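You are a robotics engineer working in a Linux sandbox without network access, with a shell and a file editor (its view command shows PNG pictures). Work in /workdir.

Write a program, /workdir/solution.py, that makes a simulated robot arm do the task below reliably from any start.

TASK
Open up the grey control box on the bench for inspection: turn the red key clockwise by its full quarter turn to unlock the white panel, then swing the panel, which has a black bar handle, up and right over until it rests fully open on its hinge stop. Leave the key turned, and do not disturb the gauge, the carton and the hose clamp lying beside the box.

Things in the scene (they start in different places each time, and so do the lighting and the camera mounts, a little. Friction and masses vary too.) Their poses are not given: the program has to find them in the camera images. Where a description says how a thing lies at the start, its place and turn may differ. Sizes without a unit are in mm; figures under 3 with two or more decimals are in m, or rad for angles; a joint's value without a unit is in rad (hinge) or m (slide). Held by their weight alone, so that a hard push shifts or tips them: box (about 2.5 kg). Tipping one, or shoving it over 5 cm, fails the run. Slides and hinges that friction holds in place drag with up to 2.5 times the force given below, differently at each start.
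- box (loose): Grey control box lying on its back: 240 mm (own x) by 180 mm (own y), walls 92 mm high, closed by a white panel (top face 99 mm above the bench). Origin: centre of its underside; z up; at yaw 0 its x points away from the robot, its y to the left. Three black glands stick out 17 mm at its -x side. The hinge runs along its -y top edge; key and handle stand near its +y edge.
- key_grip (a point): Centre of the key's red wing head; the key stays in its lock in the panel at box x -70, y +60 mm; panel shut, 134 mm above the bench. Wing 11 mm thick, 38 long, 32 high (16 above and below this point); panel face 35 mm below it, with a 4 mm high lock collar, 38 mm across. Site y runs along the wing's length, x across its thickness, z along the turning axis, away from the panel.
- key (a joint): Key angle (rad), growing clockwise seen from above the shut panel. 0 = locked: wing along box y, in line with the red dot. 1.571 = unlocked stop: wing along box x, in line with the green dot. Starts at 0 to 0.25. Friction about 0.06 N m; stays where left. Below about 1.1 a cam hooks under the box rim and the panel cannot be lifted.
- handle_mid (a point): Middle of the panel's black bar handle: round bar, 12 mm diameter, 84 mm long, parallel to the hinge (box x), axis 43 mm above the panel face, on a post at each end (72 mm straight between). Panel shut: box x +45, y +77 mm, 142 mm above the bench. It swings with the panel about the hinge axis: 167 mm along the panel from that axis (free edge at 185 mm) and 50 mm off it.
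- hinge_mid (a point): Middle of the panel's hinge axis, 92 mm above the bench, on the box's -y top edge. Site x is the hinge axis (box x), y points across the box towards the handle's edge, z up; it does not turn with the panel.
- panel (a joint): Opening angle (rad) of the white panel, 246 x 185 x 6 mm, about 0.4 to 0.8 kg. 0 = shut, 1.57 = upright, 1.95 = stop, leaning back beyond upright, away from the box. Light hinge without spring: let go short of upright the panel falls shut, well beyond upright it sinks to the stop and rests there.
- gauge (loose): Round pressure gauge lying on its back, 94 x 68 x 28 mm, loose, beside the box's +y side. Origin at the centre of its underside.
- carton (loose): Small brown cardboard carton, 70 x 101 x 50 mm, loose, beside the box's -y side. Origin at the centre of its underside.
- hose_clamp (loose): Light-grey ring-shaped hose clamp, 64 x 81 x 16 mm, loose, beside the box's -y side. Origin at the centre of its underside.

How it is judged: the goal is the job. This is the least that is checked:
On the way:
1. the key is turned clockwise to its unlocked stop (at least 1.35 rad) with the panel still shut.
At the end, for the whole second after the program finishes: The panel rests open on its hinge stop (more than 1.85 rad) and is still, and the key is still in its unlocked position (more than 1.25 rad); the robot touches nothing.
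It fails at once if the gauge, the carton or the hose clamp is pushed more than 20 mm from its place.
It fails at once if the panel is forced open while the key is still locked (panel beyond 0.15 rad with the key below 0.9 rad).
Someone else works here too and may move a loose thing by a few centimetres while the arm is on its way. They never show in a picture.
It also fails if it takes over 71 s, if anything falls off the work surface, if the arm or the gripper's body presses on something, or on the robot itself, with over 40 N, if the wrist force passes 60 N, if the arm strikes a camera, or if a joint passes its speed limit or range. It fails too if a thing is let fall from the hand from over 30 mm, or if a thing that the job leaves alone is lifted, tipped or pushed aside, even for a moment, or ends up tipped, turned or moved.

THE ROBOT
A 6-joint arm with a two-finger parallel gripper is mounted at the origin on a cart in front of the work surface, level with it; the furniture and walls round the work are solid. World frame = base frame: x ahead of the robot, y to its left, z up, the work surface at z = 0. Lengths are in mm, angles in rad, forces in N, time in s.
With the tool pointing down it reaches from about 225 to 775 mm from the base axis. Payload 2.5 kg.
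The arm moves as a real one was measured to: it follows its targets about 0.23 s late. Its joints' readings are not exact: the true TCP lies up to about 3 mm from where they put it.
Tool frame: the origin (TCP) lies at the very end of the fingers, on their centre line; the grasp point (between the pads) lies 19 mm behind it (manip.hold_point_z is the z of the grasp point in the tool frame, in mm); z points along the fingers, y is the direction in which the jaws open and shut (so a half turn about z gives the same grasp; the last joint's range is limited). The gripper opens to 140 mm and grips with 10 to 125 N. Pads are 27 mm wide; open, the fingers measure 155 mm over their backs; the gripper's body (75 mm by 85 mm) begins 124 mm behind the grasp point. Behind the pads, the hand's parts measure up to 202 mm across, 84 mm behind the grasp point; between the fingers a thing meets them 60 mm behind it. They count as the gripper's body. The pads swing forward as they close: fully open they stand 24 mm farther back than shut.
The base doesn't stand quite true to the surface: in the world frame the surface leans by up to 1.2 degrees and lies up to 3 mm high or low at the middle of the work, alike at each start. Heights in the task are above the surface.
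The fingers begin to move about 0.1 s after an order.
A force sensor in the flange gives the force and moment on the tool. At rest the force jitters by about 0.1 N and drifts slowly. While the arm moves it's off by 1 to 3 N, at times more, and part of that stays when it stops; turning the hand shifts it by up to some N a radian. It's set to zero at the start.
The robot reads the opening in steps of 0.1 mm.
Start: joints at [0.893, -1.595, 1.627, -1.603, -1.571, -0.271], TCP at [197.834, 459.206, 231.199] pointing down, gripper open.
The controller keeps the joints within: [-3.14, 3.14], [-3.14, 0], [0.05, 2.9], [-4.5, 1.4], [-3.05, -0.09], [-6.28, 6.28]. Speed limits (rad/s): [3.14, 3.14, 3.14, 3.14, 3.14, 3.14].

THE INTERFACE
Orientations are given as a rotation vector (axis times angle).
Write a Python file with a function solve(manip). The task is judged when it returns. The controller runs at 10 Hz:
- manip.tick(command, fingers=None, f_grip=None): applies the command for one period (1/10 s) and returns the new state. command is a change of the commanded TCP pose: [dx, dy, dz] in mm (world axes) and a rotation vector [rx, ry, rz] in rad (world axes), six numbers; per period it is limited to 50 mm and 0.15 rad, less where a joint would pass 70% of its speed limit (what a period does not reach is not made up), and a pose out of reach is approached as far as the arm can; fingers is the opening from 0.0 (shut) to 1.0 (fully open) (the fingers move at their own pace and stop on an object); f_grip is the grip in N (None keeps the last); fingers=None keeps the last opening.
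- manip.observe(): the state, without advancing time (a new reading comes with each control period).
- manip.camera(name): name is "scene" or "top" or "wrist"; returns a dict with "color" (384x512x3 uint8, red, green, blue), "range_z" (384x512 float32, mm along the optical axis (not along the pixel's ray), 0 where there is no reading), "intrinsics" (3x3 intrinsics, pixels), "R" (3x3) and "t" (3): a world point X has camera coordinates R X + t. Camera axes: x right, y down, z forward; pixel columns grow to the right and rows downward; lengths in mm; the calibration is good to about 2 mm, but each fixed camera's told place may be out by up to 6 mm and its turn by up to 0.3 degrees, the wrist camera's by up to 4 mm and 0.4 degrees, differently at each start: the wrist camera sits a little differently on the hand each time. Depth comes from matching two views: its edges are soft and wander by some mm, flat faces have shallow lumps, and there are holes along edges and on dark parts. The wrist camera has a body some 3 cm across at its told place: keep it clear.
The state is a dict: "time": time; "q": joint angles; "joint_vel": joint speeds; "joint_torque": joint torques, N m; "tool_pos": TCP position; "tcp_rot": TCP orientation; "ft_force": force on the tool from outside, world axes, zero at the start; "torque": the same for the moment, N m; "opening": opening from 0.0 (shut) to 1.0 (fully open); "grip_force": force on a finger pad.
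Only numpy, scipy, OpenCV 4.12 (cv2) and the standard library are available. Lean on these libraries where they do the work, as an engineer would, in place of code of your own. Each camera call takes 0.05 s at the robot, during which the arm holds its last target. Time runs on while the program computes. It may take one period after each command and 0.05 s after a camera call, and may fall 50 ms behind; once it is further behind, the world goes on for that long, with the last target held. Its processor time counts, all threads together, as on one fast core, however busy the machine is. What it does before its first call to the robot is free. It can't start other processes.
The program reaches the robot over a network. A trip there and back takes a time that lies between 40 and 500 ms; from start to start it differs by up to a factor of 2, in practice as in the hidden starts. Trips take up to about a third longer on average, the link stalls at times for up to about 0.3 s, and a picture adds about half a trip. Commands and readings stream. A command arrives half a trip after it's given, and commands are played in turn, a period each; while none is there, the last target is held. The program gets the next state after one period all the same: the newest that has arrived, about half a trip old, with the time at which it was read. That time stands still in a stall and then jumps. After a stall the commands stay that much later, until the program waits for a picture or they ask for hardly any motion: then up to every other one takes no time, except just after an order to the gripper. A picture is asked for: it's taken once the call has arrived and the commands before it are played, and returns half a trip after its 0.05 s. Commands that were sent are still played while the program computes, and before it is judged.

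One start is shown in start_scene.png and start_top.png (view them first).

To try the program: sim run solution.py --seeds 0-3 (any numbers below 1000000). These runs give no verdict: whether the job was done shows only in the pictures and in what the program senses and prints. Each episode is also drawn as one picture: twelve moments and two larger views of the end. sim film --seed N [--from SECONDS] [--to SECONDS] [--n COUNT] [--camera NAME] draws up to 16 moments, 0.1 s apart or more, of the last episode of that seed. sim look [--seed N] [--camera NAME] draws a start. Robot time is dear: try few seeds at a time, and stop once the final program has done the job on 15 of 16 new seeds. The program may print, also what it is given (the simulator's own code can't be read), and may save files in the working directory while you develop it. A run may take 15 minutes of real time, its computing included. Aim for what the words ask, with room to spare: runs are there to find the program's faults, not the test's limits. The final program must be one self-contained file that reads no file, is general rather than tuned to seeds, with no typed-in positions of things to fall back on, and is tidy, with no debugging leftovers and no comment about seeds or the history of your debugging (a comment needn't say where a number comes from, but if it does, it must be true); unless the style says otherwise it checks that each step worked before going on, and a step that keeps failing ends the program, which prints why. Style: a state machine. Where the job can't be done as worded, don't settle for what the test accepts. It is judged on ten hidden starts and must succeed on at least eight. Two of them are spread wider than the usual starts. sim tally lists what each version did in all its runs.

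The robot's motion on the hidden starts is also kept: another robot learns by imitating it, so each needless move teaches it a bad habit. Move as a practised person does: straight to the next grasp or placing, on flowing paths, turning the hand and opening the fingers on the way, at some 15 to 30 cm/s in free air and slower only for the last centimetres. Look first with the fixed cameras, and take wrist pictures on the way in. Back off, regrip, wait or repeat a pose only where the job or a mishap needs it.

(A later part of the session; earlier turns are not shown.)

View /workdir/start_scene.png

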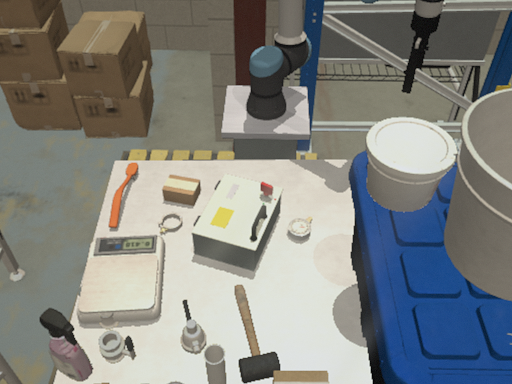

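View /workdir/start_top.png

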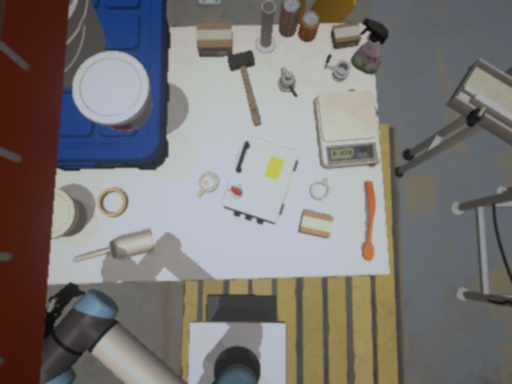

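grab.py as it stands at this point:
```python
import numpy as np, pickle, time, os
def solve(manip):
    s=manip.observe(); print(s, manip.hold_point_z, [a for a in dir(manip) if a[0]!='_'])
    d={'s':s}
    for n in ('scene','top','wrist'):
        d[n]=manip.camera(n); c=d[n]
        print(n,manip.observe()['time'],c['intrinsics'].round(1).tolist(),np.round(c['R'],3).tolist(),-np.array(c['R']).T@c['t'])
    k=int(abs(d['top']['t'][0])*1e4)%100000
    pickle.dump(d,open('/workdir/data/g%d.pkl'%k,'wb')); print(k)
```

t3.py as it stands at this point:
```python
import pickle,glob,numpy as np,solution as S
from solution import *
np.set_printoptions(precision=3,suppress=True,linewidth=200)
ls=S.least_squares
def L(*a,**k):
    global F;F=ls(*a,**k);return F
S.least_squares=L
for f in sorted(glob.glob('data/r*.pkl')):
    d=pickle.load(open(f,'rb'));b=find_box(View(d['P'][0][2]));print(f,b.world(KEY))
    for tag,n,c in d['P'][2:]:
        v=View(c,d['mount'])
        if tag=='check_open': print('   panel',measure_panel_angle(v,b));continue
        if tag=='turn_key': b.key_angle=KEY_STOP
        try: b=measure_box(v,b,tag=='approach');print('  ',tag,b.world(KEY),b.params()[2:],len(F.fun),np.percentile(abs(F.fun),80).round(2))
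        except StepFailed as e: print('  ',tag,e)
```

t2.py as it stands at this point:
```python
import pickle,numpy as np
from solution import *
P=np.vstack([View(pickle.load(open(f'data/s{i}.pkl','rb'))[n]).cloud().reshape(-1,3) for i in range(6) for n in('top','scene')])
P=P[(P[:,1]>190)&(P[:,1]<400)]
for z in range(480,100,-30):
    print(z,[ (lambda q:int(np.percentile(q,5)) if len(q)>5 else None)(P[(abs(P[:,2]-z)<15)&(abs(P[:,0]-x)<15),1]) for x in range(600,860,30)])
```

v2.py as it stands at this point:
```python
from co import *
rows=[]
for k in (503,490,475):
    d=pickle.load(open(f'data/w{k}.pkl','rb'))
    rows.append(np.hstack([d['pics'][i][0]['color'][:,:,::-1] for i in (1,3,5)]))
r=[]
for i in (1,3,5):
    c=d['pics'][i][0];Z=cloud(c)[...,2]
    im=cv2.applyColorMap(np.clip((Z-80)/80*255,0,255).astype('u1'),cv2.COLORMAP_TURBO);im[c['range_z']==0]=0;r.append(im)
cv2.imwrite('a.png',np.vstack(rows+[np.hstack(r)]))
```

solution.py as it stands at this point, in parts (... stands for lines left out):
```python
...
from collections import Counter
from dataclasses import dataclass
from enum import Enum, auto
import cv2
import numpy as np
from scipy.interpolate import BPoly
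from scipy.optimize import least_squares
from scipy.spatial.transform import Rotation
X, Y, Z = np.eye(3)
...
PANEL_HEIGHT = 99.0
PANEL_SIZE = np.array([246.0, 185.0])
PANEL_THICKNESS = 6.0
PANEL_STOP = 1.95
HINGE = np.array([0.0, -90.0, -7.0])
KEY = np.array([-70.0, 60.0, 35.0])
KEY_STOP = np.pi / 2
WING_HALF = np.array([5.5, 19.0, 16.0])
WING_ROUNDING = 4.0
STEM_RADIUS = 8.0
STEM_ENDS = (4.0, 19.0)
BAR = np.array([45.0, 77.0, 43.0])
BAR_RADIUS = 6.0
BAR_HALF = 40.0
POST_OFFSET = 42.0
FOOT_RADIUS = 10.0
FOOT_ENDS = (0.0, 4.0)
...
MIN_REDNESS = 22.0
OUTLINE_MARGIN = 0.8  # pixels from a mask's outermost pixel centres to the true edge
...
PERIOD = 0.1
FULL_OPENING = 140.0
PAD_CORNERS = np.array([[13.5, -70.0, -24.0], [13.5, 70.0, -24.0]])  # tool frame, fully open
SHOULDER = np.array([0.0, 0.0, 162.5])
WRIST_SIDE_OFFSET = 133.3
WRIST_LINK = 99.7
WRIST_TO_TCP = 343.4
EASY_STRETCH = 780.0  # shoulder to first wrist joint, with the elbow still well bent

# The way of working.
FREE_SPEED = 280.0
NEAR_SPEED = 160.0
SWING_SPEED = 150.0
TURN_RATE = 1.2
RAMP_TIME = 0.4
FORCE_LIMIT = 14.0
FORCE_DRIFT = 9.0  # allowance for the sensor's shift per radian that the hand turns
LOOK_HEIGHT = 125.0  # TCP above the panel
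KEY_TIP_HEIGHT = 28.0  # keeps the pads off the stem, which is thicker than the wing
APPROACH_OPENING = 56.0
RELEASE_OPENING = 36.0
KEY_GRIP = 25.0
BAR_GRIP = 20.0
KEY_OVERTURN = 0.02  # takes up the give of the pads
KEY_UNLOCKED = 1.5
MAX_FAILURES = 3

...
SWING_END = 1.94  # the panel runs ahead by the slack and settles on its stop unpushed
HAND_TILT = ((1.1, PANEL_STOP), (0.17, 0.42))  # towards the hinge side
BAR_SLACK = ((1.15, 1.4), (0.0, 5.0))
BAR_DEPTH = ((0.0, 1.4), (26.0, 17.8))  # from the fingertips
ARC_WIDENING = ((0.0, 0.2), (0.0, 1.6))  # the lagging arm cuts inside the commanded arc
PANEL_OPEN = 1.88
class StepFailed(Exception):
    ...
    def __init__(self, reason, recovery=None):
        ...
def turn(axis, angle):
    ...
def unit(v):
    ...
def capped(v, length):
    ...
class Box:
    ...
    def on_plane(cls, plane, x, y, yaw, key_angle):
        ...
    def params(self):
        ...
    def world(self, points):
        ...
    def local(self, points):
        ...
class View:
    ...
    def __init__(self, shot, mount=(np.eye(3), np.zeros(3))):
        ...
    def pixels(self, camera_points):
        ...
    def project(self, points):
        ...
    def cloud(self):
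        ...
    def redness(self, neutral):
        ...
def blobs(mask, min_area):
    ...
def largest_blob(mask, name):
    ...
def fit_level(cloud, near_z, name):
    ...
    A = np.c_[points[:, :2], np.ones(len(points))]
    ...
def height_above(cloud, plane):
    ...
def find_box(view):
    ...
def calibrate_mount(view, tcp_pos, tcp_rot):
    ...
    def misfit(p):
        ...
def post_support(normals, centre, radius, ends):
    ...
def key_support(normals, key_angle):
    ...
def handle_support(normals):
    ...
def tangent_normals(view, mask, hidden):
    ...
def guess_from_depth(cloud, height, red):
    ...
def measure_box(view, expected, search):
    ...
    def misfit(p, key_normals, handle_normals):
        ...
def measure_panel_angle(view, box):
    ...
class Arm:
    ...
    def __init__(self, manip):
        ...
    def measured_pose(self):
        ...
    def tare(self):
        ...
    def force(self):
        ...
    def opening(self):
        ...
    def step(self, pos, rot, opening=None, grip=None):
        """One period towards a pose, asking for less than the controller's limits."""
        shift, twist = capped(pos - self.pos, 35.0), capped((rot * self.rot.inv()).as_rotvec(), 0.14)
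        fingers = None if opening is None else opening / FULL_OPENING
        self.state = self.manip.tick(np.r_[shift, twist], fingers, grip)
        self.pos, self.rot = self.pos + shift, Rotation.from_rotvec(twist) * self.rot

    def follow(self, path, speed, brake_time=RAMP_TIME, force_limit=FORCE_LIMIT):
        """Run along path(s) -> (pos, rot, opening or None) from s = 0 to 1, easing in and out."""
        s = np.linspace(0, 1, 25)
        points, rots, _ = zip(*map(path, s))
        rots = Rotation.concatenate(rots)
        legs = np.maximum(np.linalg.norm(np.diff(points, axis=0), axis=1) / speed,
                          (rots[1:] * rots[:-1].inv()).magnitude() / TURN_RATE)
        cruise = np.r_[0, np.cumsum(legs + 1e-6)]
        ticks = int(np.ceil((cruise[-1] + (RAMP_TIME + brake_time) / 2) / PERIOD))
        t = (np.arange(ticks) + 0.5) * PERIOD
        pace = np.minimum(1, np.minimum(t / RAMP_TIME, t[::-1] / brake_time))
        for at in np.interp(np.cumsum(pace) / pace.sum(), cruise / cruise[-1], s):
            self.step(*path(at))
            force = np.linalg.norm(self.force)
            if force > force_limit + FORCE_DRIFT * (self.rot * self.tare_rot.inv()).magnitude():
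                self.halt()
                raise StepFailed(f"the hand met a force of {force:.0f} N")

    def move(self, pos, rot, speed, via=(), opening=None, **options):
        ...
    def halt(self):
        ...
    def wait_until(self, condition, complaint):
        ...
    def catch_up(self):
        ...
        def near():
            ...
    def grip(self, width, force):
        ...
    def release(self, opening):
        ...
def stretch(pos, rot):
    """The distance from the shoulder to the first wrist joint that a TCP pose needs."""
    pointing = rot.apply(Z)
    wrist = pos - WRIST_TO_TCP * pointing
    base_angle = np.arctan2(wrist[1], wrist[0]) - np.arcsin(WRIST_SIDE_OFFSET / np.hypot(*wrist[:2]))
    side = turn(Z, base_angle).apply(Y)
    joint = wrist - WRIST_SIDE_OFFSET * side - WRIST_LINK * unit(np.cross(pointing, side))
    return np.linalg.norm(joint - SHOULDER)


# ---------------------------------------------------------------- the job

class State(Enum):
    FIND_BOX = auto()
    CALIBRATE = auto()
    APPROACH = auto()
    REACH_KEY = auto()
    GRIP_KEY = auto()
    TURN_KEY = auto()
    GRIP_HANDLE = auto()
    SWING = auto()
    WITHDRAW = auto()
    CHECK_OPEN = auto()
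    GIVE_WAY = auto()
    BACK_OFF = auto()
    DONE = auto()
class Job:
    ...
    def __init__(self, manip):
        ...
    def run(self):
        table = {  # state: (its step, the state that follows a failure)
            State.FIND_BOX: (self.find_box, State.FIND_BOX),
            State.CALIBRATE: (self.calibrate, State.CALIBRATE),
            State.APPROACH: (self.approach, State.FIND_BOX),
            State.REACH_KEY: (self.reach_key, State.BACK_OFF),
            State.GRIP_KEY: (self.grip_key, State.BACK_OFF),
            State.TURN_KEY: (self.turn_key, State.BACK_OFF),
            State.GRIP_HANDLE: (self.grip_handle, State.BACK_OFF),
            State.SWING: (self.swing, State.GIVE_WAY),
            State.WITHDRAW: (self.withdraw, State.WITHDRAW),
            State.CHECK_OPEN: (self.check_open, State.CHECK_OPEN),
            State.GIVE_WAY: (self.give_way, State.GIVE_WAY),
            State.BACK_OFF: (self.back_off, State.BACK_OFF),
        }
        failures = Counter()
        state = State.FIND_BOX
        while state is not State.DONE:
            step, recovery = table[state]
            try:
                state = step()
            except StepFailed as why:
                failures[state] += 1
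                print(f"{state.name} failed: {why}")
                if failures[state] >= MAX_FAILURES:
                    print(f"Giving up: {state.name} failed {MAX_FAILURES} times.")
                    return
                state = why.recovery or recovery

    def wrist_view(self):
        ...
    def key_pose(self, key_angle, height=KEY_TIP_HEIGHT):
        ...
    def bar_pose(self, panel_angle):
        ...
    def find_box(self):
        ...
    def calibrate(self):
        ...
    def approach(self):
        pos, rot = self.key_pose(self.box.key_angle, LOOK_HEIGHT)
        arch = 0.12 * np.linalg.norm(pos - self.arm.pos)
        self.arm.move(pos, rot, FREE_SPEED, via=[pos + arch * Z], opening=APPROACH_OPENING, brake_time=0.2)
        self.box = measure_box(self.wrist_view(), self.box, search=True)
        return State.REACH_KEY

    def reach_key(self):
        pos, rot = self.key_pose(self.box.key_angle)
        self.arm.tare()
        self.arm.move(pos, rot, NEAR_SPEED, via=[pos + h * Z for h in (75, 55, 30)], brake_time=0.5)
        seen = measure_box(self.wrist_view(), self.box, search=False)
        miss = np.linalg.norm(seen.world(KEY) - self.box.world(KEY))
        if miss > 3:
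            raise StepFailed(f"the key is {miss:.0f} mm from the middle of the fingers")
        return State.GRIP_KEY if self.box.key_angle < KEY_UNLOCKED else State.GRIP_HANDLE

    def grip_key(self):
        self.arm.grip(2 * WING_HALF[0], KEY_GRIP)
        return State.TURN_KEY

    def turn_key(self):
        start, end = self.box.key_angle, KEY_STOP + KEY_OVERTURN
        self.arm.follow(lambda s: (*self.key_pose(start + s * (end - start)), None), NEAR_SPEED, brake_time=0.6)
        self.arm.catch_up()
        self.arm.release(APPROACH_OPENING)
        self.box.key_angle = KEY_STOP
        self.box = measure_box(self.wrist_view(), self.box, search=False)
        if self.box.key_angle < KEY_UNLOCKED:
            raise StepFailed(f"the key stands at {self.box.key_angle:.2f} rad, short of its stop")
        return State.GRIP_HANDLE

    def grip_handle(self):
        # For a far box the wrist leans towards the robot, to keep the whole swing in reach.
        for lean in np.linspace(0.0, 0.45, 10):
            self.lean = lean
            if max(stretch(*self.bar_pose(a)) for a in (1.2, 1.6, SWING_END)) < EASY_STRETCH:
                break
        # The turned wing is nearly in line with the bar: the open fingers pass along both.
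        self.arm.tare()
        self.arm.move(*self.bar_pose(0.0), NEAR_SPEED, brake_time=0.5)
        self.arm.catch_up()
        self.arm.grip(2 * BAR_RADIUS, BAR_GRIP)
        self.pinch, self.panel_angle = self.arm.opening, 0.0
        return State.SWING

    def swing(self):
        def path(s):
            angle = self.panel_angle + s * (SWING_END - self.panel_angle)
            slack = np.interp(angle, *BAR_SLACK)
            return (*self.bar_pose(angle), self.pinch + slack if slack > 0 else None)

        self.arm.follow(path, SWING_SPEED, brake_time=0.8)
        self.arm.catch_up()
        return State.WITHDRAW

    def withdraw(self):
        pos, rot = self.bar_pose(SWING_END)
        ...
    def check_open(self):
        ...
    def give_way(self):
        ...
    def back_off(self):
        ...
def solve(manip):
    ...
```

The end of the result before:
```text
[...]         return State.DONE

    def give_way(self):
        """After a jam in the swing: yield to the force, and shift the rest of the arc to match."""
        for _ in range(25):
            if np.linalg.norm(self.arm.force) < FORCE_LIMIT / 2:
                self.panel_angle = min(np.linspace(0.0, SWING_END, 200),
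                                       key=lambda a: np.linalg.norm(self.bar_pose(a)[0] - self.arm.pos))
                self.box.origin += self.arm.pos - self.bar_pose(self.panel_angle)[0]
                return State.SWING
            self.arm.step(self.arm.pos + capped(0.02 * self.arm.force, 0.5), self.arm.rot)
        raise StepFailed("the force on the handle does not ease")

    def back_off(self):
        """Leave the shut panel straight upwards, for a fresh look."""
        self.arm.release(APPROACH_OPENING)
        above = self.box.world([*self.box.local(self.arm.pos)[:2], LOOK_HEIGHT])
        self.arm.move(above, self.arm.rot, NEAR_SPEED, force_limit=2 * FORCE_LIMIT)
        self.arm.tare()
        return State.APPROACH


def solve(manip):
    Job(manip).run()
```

```bash
cd /workdir; python3 - <<'E'
import pickle,glob,cv2,numpy as np
ims=[]
pairs=[(f,d['S']) for f in sorted(glob.glob('data/r*.pkl')) for d in [pickle.load(open(f,'rb'))] if 'S' in d]
pairs+=[(f's{i}',(pickle.load(open(f'data/s{i}.pkl','rb'))['scene'],pickle.load(open(f'data/w{k}.pkl','rb'))['t2'])) for i,k in((0,503),(2,490),(4,475))]
for f,(a,b) in pairs:
    im=cv2.resize(cv2.addWeighted(a['color'],.5,b['color'],.5,0)[120:300,130:360,::-1],None,fx=2,fy=2);cv2.putText(im,f,(5,20),0,.6,(0,0,255),2);ims.append(im)
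while len(ims)%4: ims.append(ims[0]*0)
cv2.imwrite('a.png',np.vstack([np.hstack(ims[i:i+4]) for i in range(0,len(ims),4)]))
E
sim tally
```

View /workdir/a.png

```text
version 1, grab.py: 6 runs, on seeds 0-5; peak wrist force 0 N, highest fall 0 mm, largest shift of a thing to be left alone 0 mm
version 2, grab2.py: 3 runs, on seeds 0,2,4; peak wrist force 1 N, highest fall 0 mm, largest shift of a thing to be left alone 0 mm
version 3, dev.py: 2 runs, on seeds 0-1; peak wrist force 59 N, highest fall 0 mm, largest shift of a thing to be left alone 0 mm
version 4, dev.py: 2 runs, on seeds 0-1; peak wrist force 10 N, highest fall 0 mm, largest shift of a thing to be left alone 0 mm
version 5, dev.py: 6 runs, on seeds 3-8; peak wrist force 1 N, highest fall 0 mm, largest shift of a thing to be left alone 0 mm
version 6, dev.py: 4 runs, on seeds 7-10; peak wrist force 15 N, highest fall 0 mm, largest shift of a thing to be left alone 0 mm
version 7, dev.py: 1 runs, on seeds 9; peak wrist force 11 N, highest fall 0 mm, largest shift of a thing to be left alone 0 mm
version 8, dev2.py: 1 runs, on seeds 3; peak wrist force 7 N, highest fall 0 mm, largest shift of a thing to be left alone 0 mm
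version 9, dev.py: 3 runs, on seeds 3,8-9; peak wrist force 14 N, highest fall 0 mm, largest shift of a thing to be left alone 0 mm
version 10, dev2.py: 1 runs, on seeds 3; peak wrist force 64 N, highest fall 0 mm, largest shift of a thing to be left alone 0 mm
The program as it stands hasn't run.
```

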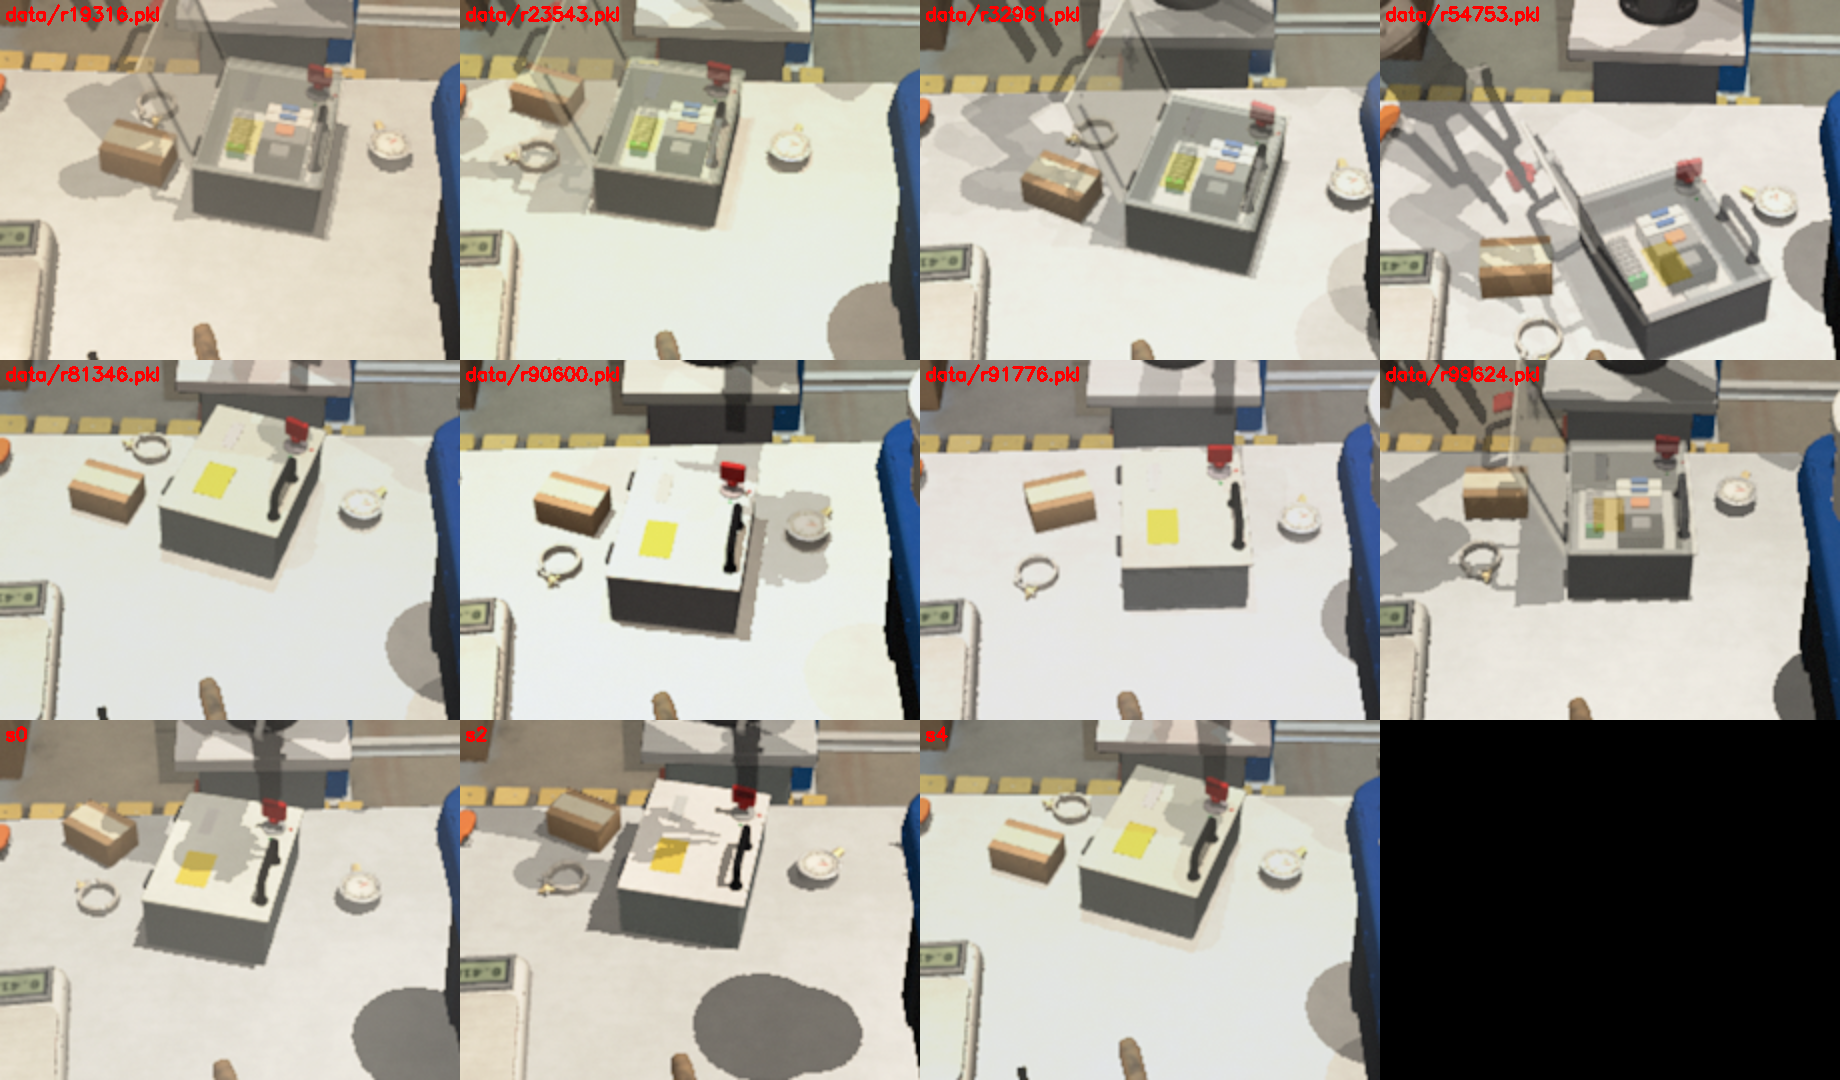

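```bash
cd /workdir; python3 - <<'E'
s=open('solution.py').read()
def rep(a,b):
    global s
    assert s.count(a)==1,a
    s=s.replace(a,b)
def between(a,b,new):
    global s
    i=s.index(a);j=s.index(b,i);s=s[:i]+new+s[j:]
rep("RAMP_TIME = 0.4\n","")
rep("NEAR_SPEED = 160.0\n","NEAR_SPEED = 160.0\nLAST_SPEED = 80.0\n")
rep("brake_time=RAMP_TIME, force_limit","ramps=(0.4, 0.4), force_limit")
rep("from s = 0 to 1, easing in and out.",'from s = 0 to 1.\n\n        ramps are the times taken to speed up and to slow down.\n        ')
rep("(RAMP_TIME + brake_time) / 2","sum(ramps) / 2")
rep("t / RAMP_TIME, t[::-1] / brake_time","t / ramps[0], t[::-1] / ramps[1]")
rep("LOOK_HEIGHT = 125.0  # TCP above the panel\n","LOOK_HEIGHT = 125.0  # TCP above the panel\nCLEAR_HEIGHT = 59.0  # fingertips just above key and handle\n")
rep("APPROACH_OPENING = 56.0\n","LOOK_OPENING = 86.0  # the key shows between the fingers even if the box was moved\nAPPROACH_OPENING = 56.0\n")
rep("opening=APPROACH_OPENING, brake_time=0.2)","opening=LOOK_OPENING, ramps=(0.4, 0.2))")
between("    def reach_key","    def turn_key",'''    def reach_key(self):
        """Come down to just above the key and make sure that it is still there."""
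        pos, rot = self.key_pose(self.box.key_angle, CLEAR_HEIGHT)
        self.arm.tare()
        self.arm.move(pos, rot, NEAR_SPEED, via=[pos + 45 * Z, pos + 25 * Z],
                      opening=APPROACH_OPENING, ramps=(0.1, 0.2))
        seen = measure_box(self.wrist_view(), self.box, search=False)
        miss = np.linalg.norm(seen.world(KEY) - self.box.world(KEY))
        if miss > 4:
            raise StepFailed(f"the key is {miss:.0f} mm from where it was")
        self.box = seen
        return State.STRADDLE_KEY

    def straddle_key(self):
        self.arm.move(*self.key_pose(self.box.key_angle), LAST_SPEED, ramps=(0.1, 0.3))
        self.arm.catch_up()
        return State.GRIP_KEY if self.box.key_angle < KEY_UNLOCKED else State.GRIP_HANDLE

    def grip_key(self):
        self.arm.grip(2 * WING_HALF[0], KEY_GRIP)
        return State.TURN_KEY

''')
rep("NEAR_SPEED, brake_time=0.6)","NEAR_SPEED,\n                        ramps=(0.4, 0.6))")
rep("NEAR_SPEED, brake_time=0.5)","NEAR_SPEED, ramps=(0.3, 0.4))")
rep("brake_time=0.8","ramps=(0.4, 0.8)")
rep("    GRIP_KEY = auto()","    STRADDLE_KEY = auto()\n    GRIP_KEY = auto()")
rep("            State.GRIP_KEY: (","            State.STRADDLE_KEY: (self.straddle_key, State.BACK_OFF),\n            State.GRIP_KEY: (")
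assert 'brake_time' not in s and 'RAMP_TIME' not in s
open('solution.py','w').write(s)
E
python3 t3.py >/dev/null && cat solution.py wrap.py faults.py > dev2.py && sim run dev2.py --seeds 3
```

```text
seed 3: ran (18.74 s)
  peaks (forces smoothed over 0.04 s; joint_speed as a share of its limit): {'wrist_N': 6.76, 'joint_speed': 0.38}
  printed:
    find_box 0.375 (array([498.954,  -5.28 , 100.502]), array([0.043, 0.   ])) 140.0 0.0
    approach 2.7 (array([499.843,   2.652, 103.691]), array([0.044, 0.162])) 86.1 0.0
    REACH_KEY failed: the key is 32 mm from where it was
    back_off 4.5167 (array([467.843,   2.652, 103.691]), array([0.044, 0.162])) 56.0 0.0
    approach 5.1333 (array([499.981,   2.48 , 103.593]), array([0.045, 0.168])) 85.9 0.0
    turn_key 9.7667 (array([500.505,   2.723, 102.961]), array([0.04 , 1.577])) 30.0 0.0
    SWING failed: the hand met a force of 20 N
    give_way 13.8667 (array([500.377,   2.913, 102.292]), array([0.04 , 1.577])) 10.8 0.0
    The box is open: key at 1.58 rad, panel at 1.96 rad.
    check_open 17.1833 (array([500.377,   2.913, 102.292]), array([0.04 , 1.577])) 36.0 0.0
    log 99624
seed 3 drawn, picture: /workdir/pics/film_30_3.png
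1 run
```

```bash
cd /workdir; sim run solution.py --seeds 100-103
```

```text
seed 100: ran (14.97 s)
  peaks (forces smoothed over 0.04 s; joint_speed as a share of its limit): {'wrist_N': 7.79, 'joint_speed': 0.36}
  printed:
    The box is open: key at 1.57 rad, panel at 1.96 rad.
seed 101: ran (14.54 s)
  peaks (forces smoothed over 0.04 s; joint_speed as a share of its limit): {'wrist_N': 9.51, 'joint_speed': 0.36}
  printed:
    The box is open: key at 1.58 rad, panel at 1.96 rad.
seed 102: ran (14.22 s)
  peaks (forces smoothed over 0.04 s; joint_speed as a share of its limit): {'wrist_N': 10.7, 'joint_speed': 0.38}
  printed:
    The box is open: key at 1.58 rad, panel at 1.96 rad.
seed 103: ran (14.45 s)
  peaks (forces smoothed over 0.04 s; joint_speed as a share of its limit): {'wrist_N': 9.5, 'joint_speed': 0.38}
  printed:
    The box is open: key at 1.57 rad, panel at 1.96 rad.
seed 100 drawn, picture: /workdir/pics/film_34_100.png
seed 101 drawn, picture: /workdir/pics/film_34_101.png
seed 102 drawn, picture: /workdir/pics/film_34_102.png
seed 103 drawn, picture: /workdir/pics/film_34_103.png
4 run
```

View /workdir/pics/film_34_102.png

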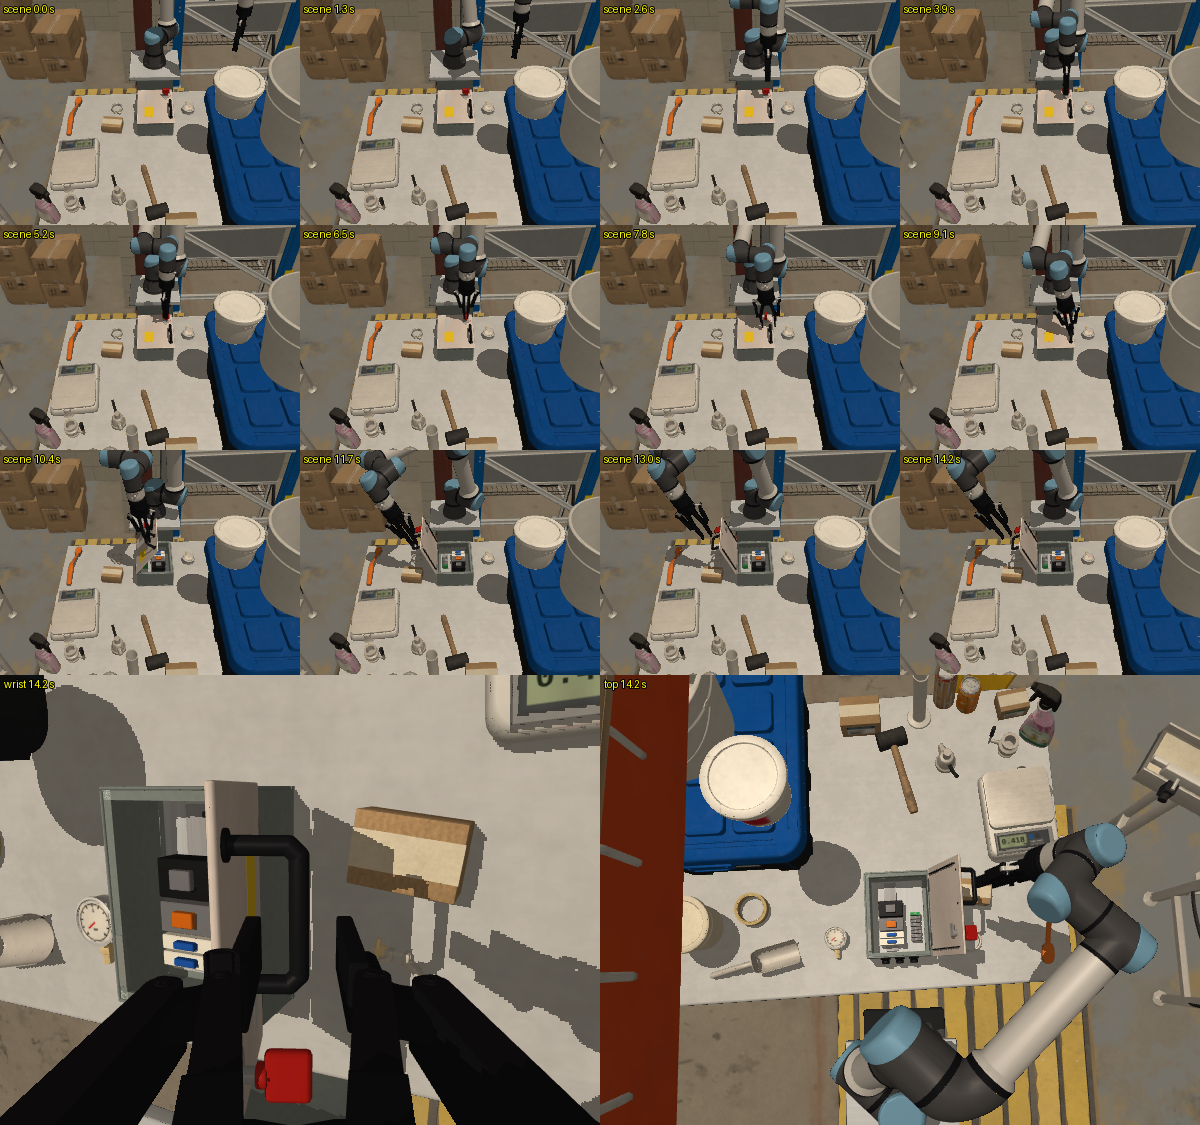

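```bash
cd /workdir; sim run solution.py --seeds 104-109 | grep -v drawn | tee o1.txt; if ! grep -qE "failed|stopped" o1.txt; then sim run solution.py --seeds 110-115 | grep -v drawn; fi; sim tally | tail -2
python3 - <<'E'
import glob,cv2,numpy as np
ims=[]
for s in range(100,116):
    f=glob.glob(f'pics/film_*_{s}.png')
    if not f: continue
    im=cv2.resize(cv2.imread(f[0])[675:,:600],(440,330));cv2.putText(im,str(s),(380,22),0,.7,(0,0,255),2);ims.append(im)
while len(ims)%4: ims.append(ims[0]*0)
cv2.imwrite('a.png',np.vstack([np.hstack(ims[i:i+4]) for i in range(0,len(ims),4)]))
E
```

View /workdir/a.png

```text
seed 104: ran (14.64 s)
  peaks (forces smoothed over 0.04 s; joint_speed as a share of its limit): {'wrist_N': 9.68, 'joint_speed': 0.37}
  printed:
    The box is open: key at 1.57 rad, panel at 1.96 rad.
seed 105: ran (14.66 s)
  peaks (forces smoothed over 0.04 s; joint_speed as a share of its limit): {'wrist_N': 7.16, 'joint_speed': 0.36}
  printed:
    The box is open: key at 1.57 rad, panel at 1.96 rad.
seed 106: ran (14.72 s)
  peaks (forces smoothed over 0.04 s; joint_speed as a share of its limit): {'wrist_N': 6.13, 'joint_speed': 0.36}
  printed:
    The box is open: key at 1.57 rad, panel at 1.95 rad.
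seed 107: ran (14.57 s)
  peaks (forces smoothed over 0.04 s; joint_speed as a share of its limit): {'wrist_N': 5.72, 'joint_speed': 0.37}
  printed:
    The box is open: key at 1.57 rad, panel at 1.95 rad.
seed 108: stopped at 7.87 s: the arm or the gripper's body pressed on something with over 40 N (gripper body on tote_b_c1) (7.87 s)
  peaks (forces smoothed over 0.04 s; joint_speed as a share of its limit): {'wrist_N': 54.78, 'joint_speed': 0.37}
seed 109: ran (14.92 s)
  peaks (forces smoothed over 0.04 s; joint_speed as a share of its limit): {'wrist_N': 7.7, 'joint_speed': 0.38}
  printed:
    The box is open: key at 1.57 rad, panel at 1.96 rad.
6 run
version 11, dev2.py: 1 runs, on seeds 3; peak wrist force 7 N, highest fall 0 mm, largest shift of a thing to be left alone 0 mm
version 12, solution.py as it stands: 10 runs, on seeds 100-109; peak wrist force 55 N, highest fall 0 mm, largest shift of a thing to be left alone 0 mm
```

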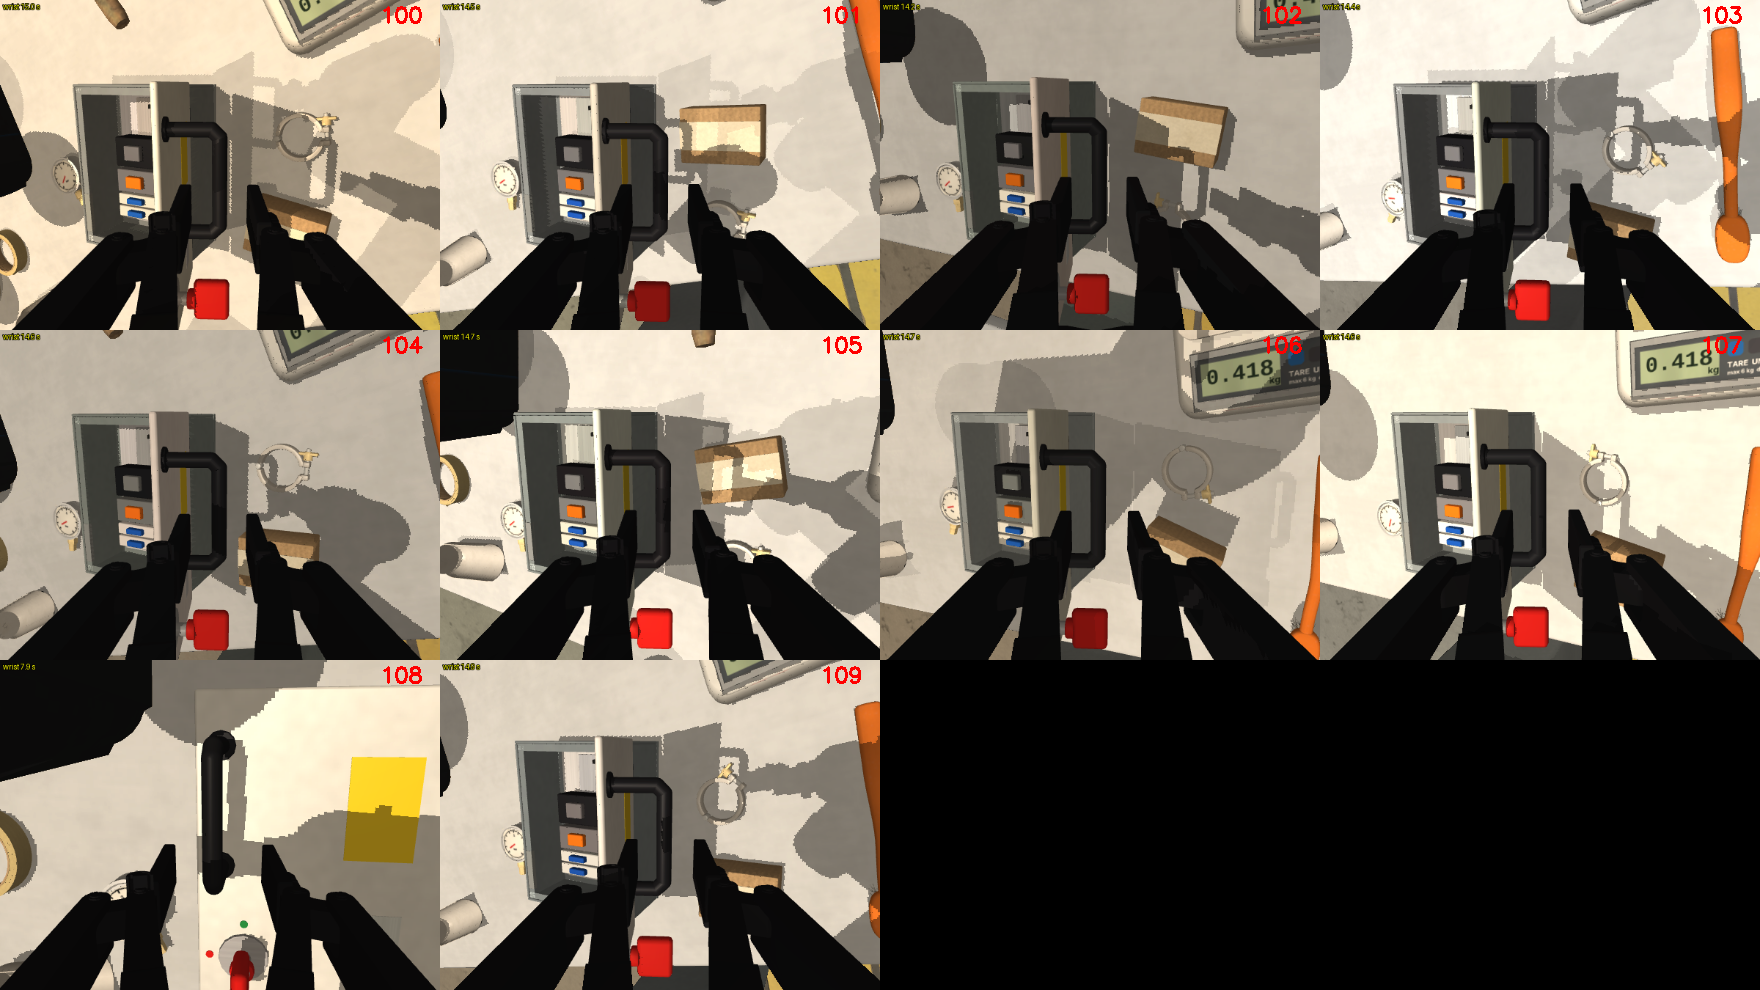

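View /workdir/pics/film_40_108.png

```bash
cd /workdir; ls pics | grep 108; sim run grab.py --seeds 108 | tail -2; mv data/g*.pkl data/s108.pkl; python3 - <<'E'
import pickle
from solution import *
d=pickle.load(open('data/s108.pkl','rb'))
for n in('top','scene'):
    b=find_box(View(d[n]));print(b.params(),b.world(KEY),b.world(BAR))
# plan view of tall things
im=np.zeros((800,1600,3),'u1')
for k,n in enumerate(('top','scene')):
    P=View(d[n]).cloud().reshape(-1,3);P=P[(P[:,2]>125)&(P[:,2]<700)&(abs(P[:,0]-650)<199)&(abs(P[:,1]-200)<199)];P=P[np.argsort(P[:,2])]
    C=cv2.applyColorMap(np.clip((P[:,2]-100)/400*255,0,255).astype('u1'),cv2.COLORMAP_TURBO)[:,0]
    for g in range(0,800,100): cv2.line(im,(800*k+g,0),(800*k+g,800),(60,60,60));cv2.line(im,(0,g),(1600,g),(60,60,60));cv2.putText(im,str(400-g//2),(800*k+g,795),0,.5,(255,255,255));cv2.putText(im,str(850-g//2),(760,g),0,.5,(255,255,255))
    for p,c in zip(P,C): cv2.circle(im,(int(800*k+(400-p[1])*2),int((850-p[0])*2)),2,c.tolist(),-1)
cv2.imwrite('a.png',im)
# hand half width from wrist depth
w=pickle.load(open('data/w503.pkl','rb'))
for i in(0,2,5,8):
    c,s=w['pics'][i];P=Rotation.from_rotvec(s['tcp_rot']).inv().apply(View(c).cloud().reshape(-1,3)-s['tool_pos'])
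    print(round(s['opening']*140),[(z,int(np.percentile(abs(q),99))) for z in range(0,-170,-15) for q in [P[(abs(P[:,2]-z)<7)&(abs(P[:,0])<25),1]] if len(q)>20])
E
```

View /workdir/a.png

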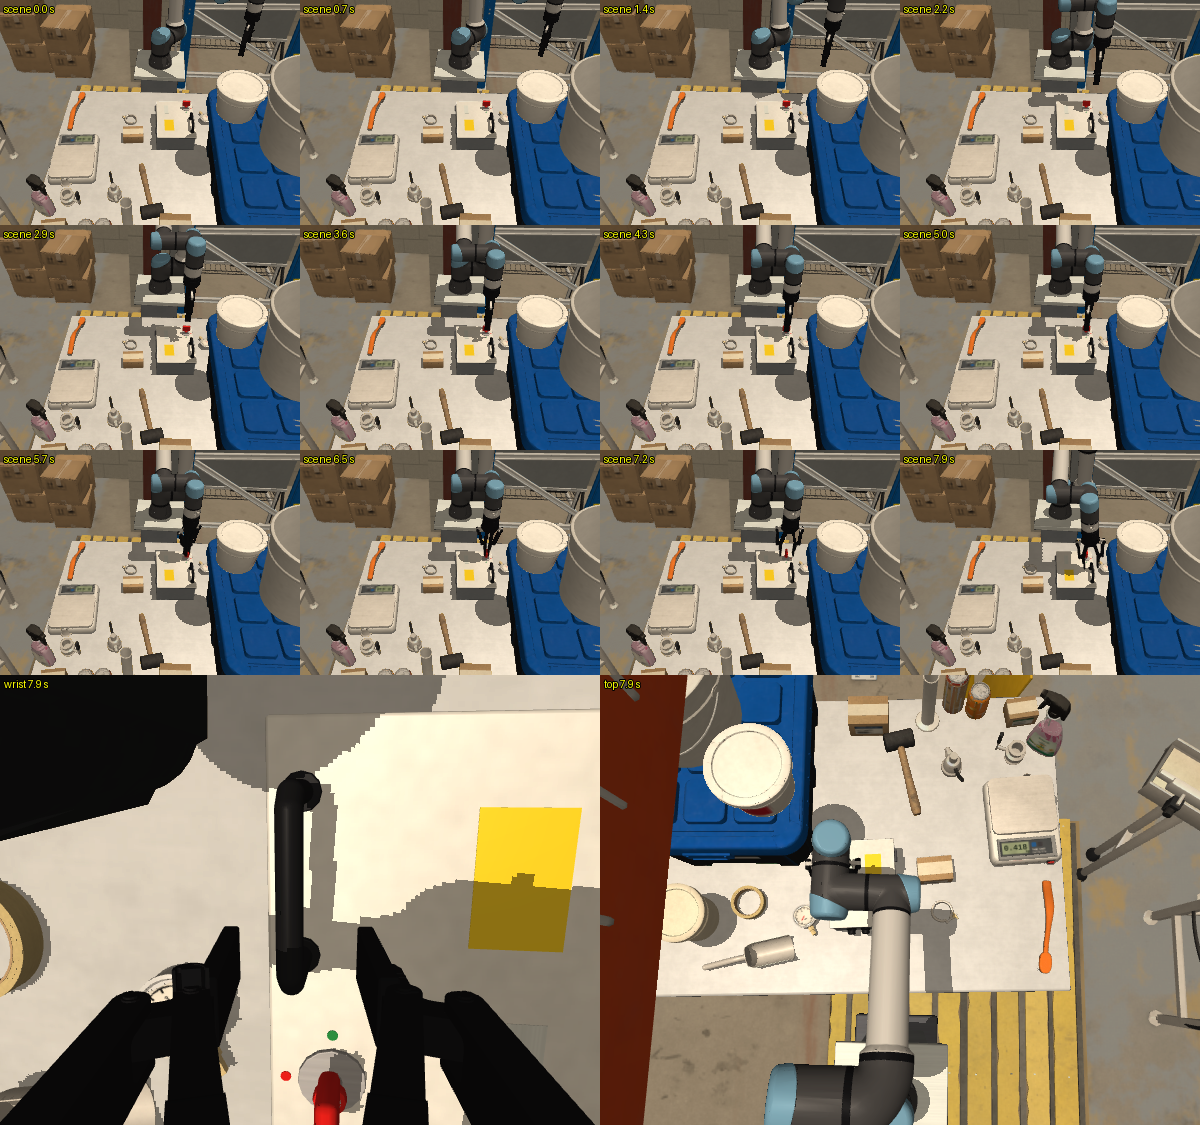

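```text
film_40_108.png
    22063
1 run
[5.89742554e+02 8.49781342e+01 9.23773124e-02 0.00000000e+00] [514.4922998  138.94974764 138.19740522] [627.43042363 166.64137877 145.69098591]
[5.91298706e+02 9.11401291e+01 4.82993963e-02 0.00000000e+00] [518.62518432 148.38122634 146.33785792] [632.70065013 171.07080253 153.40689131]
140 [(0, 96), (-15, 113), (-30, 99), (-45, 96), (-60, 96), (-75, 92), (-90, 88), (-105, 82), (-120, 71), (-135, 58), (-150, 33)]
50 [(0, 47), (-15, 50), (-30, 55), (-45, 62), (-60, 73), (-75, 69), (-90, 61), (-105, 63), (-120, 62), (-135, 59), (-150, 25)]
40 [(0, 48), (-15, 46), (-30, 49), (-45, 57), (-60, 61), (-75, 64), (-90, 56), (-105, 58), (-120, 58), (-135, 57), (-150, 22)]
11 [(0, 26), (-15, 49), (-30, 42), (-45, 44), (-60, 53), (-75, 55), (-90, 44), (-105, 48), (-120, 49), (-135, 51), (-150, 18)]
```

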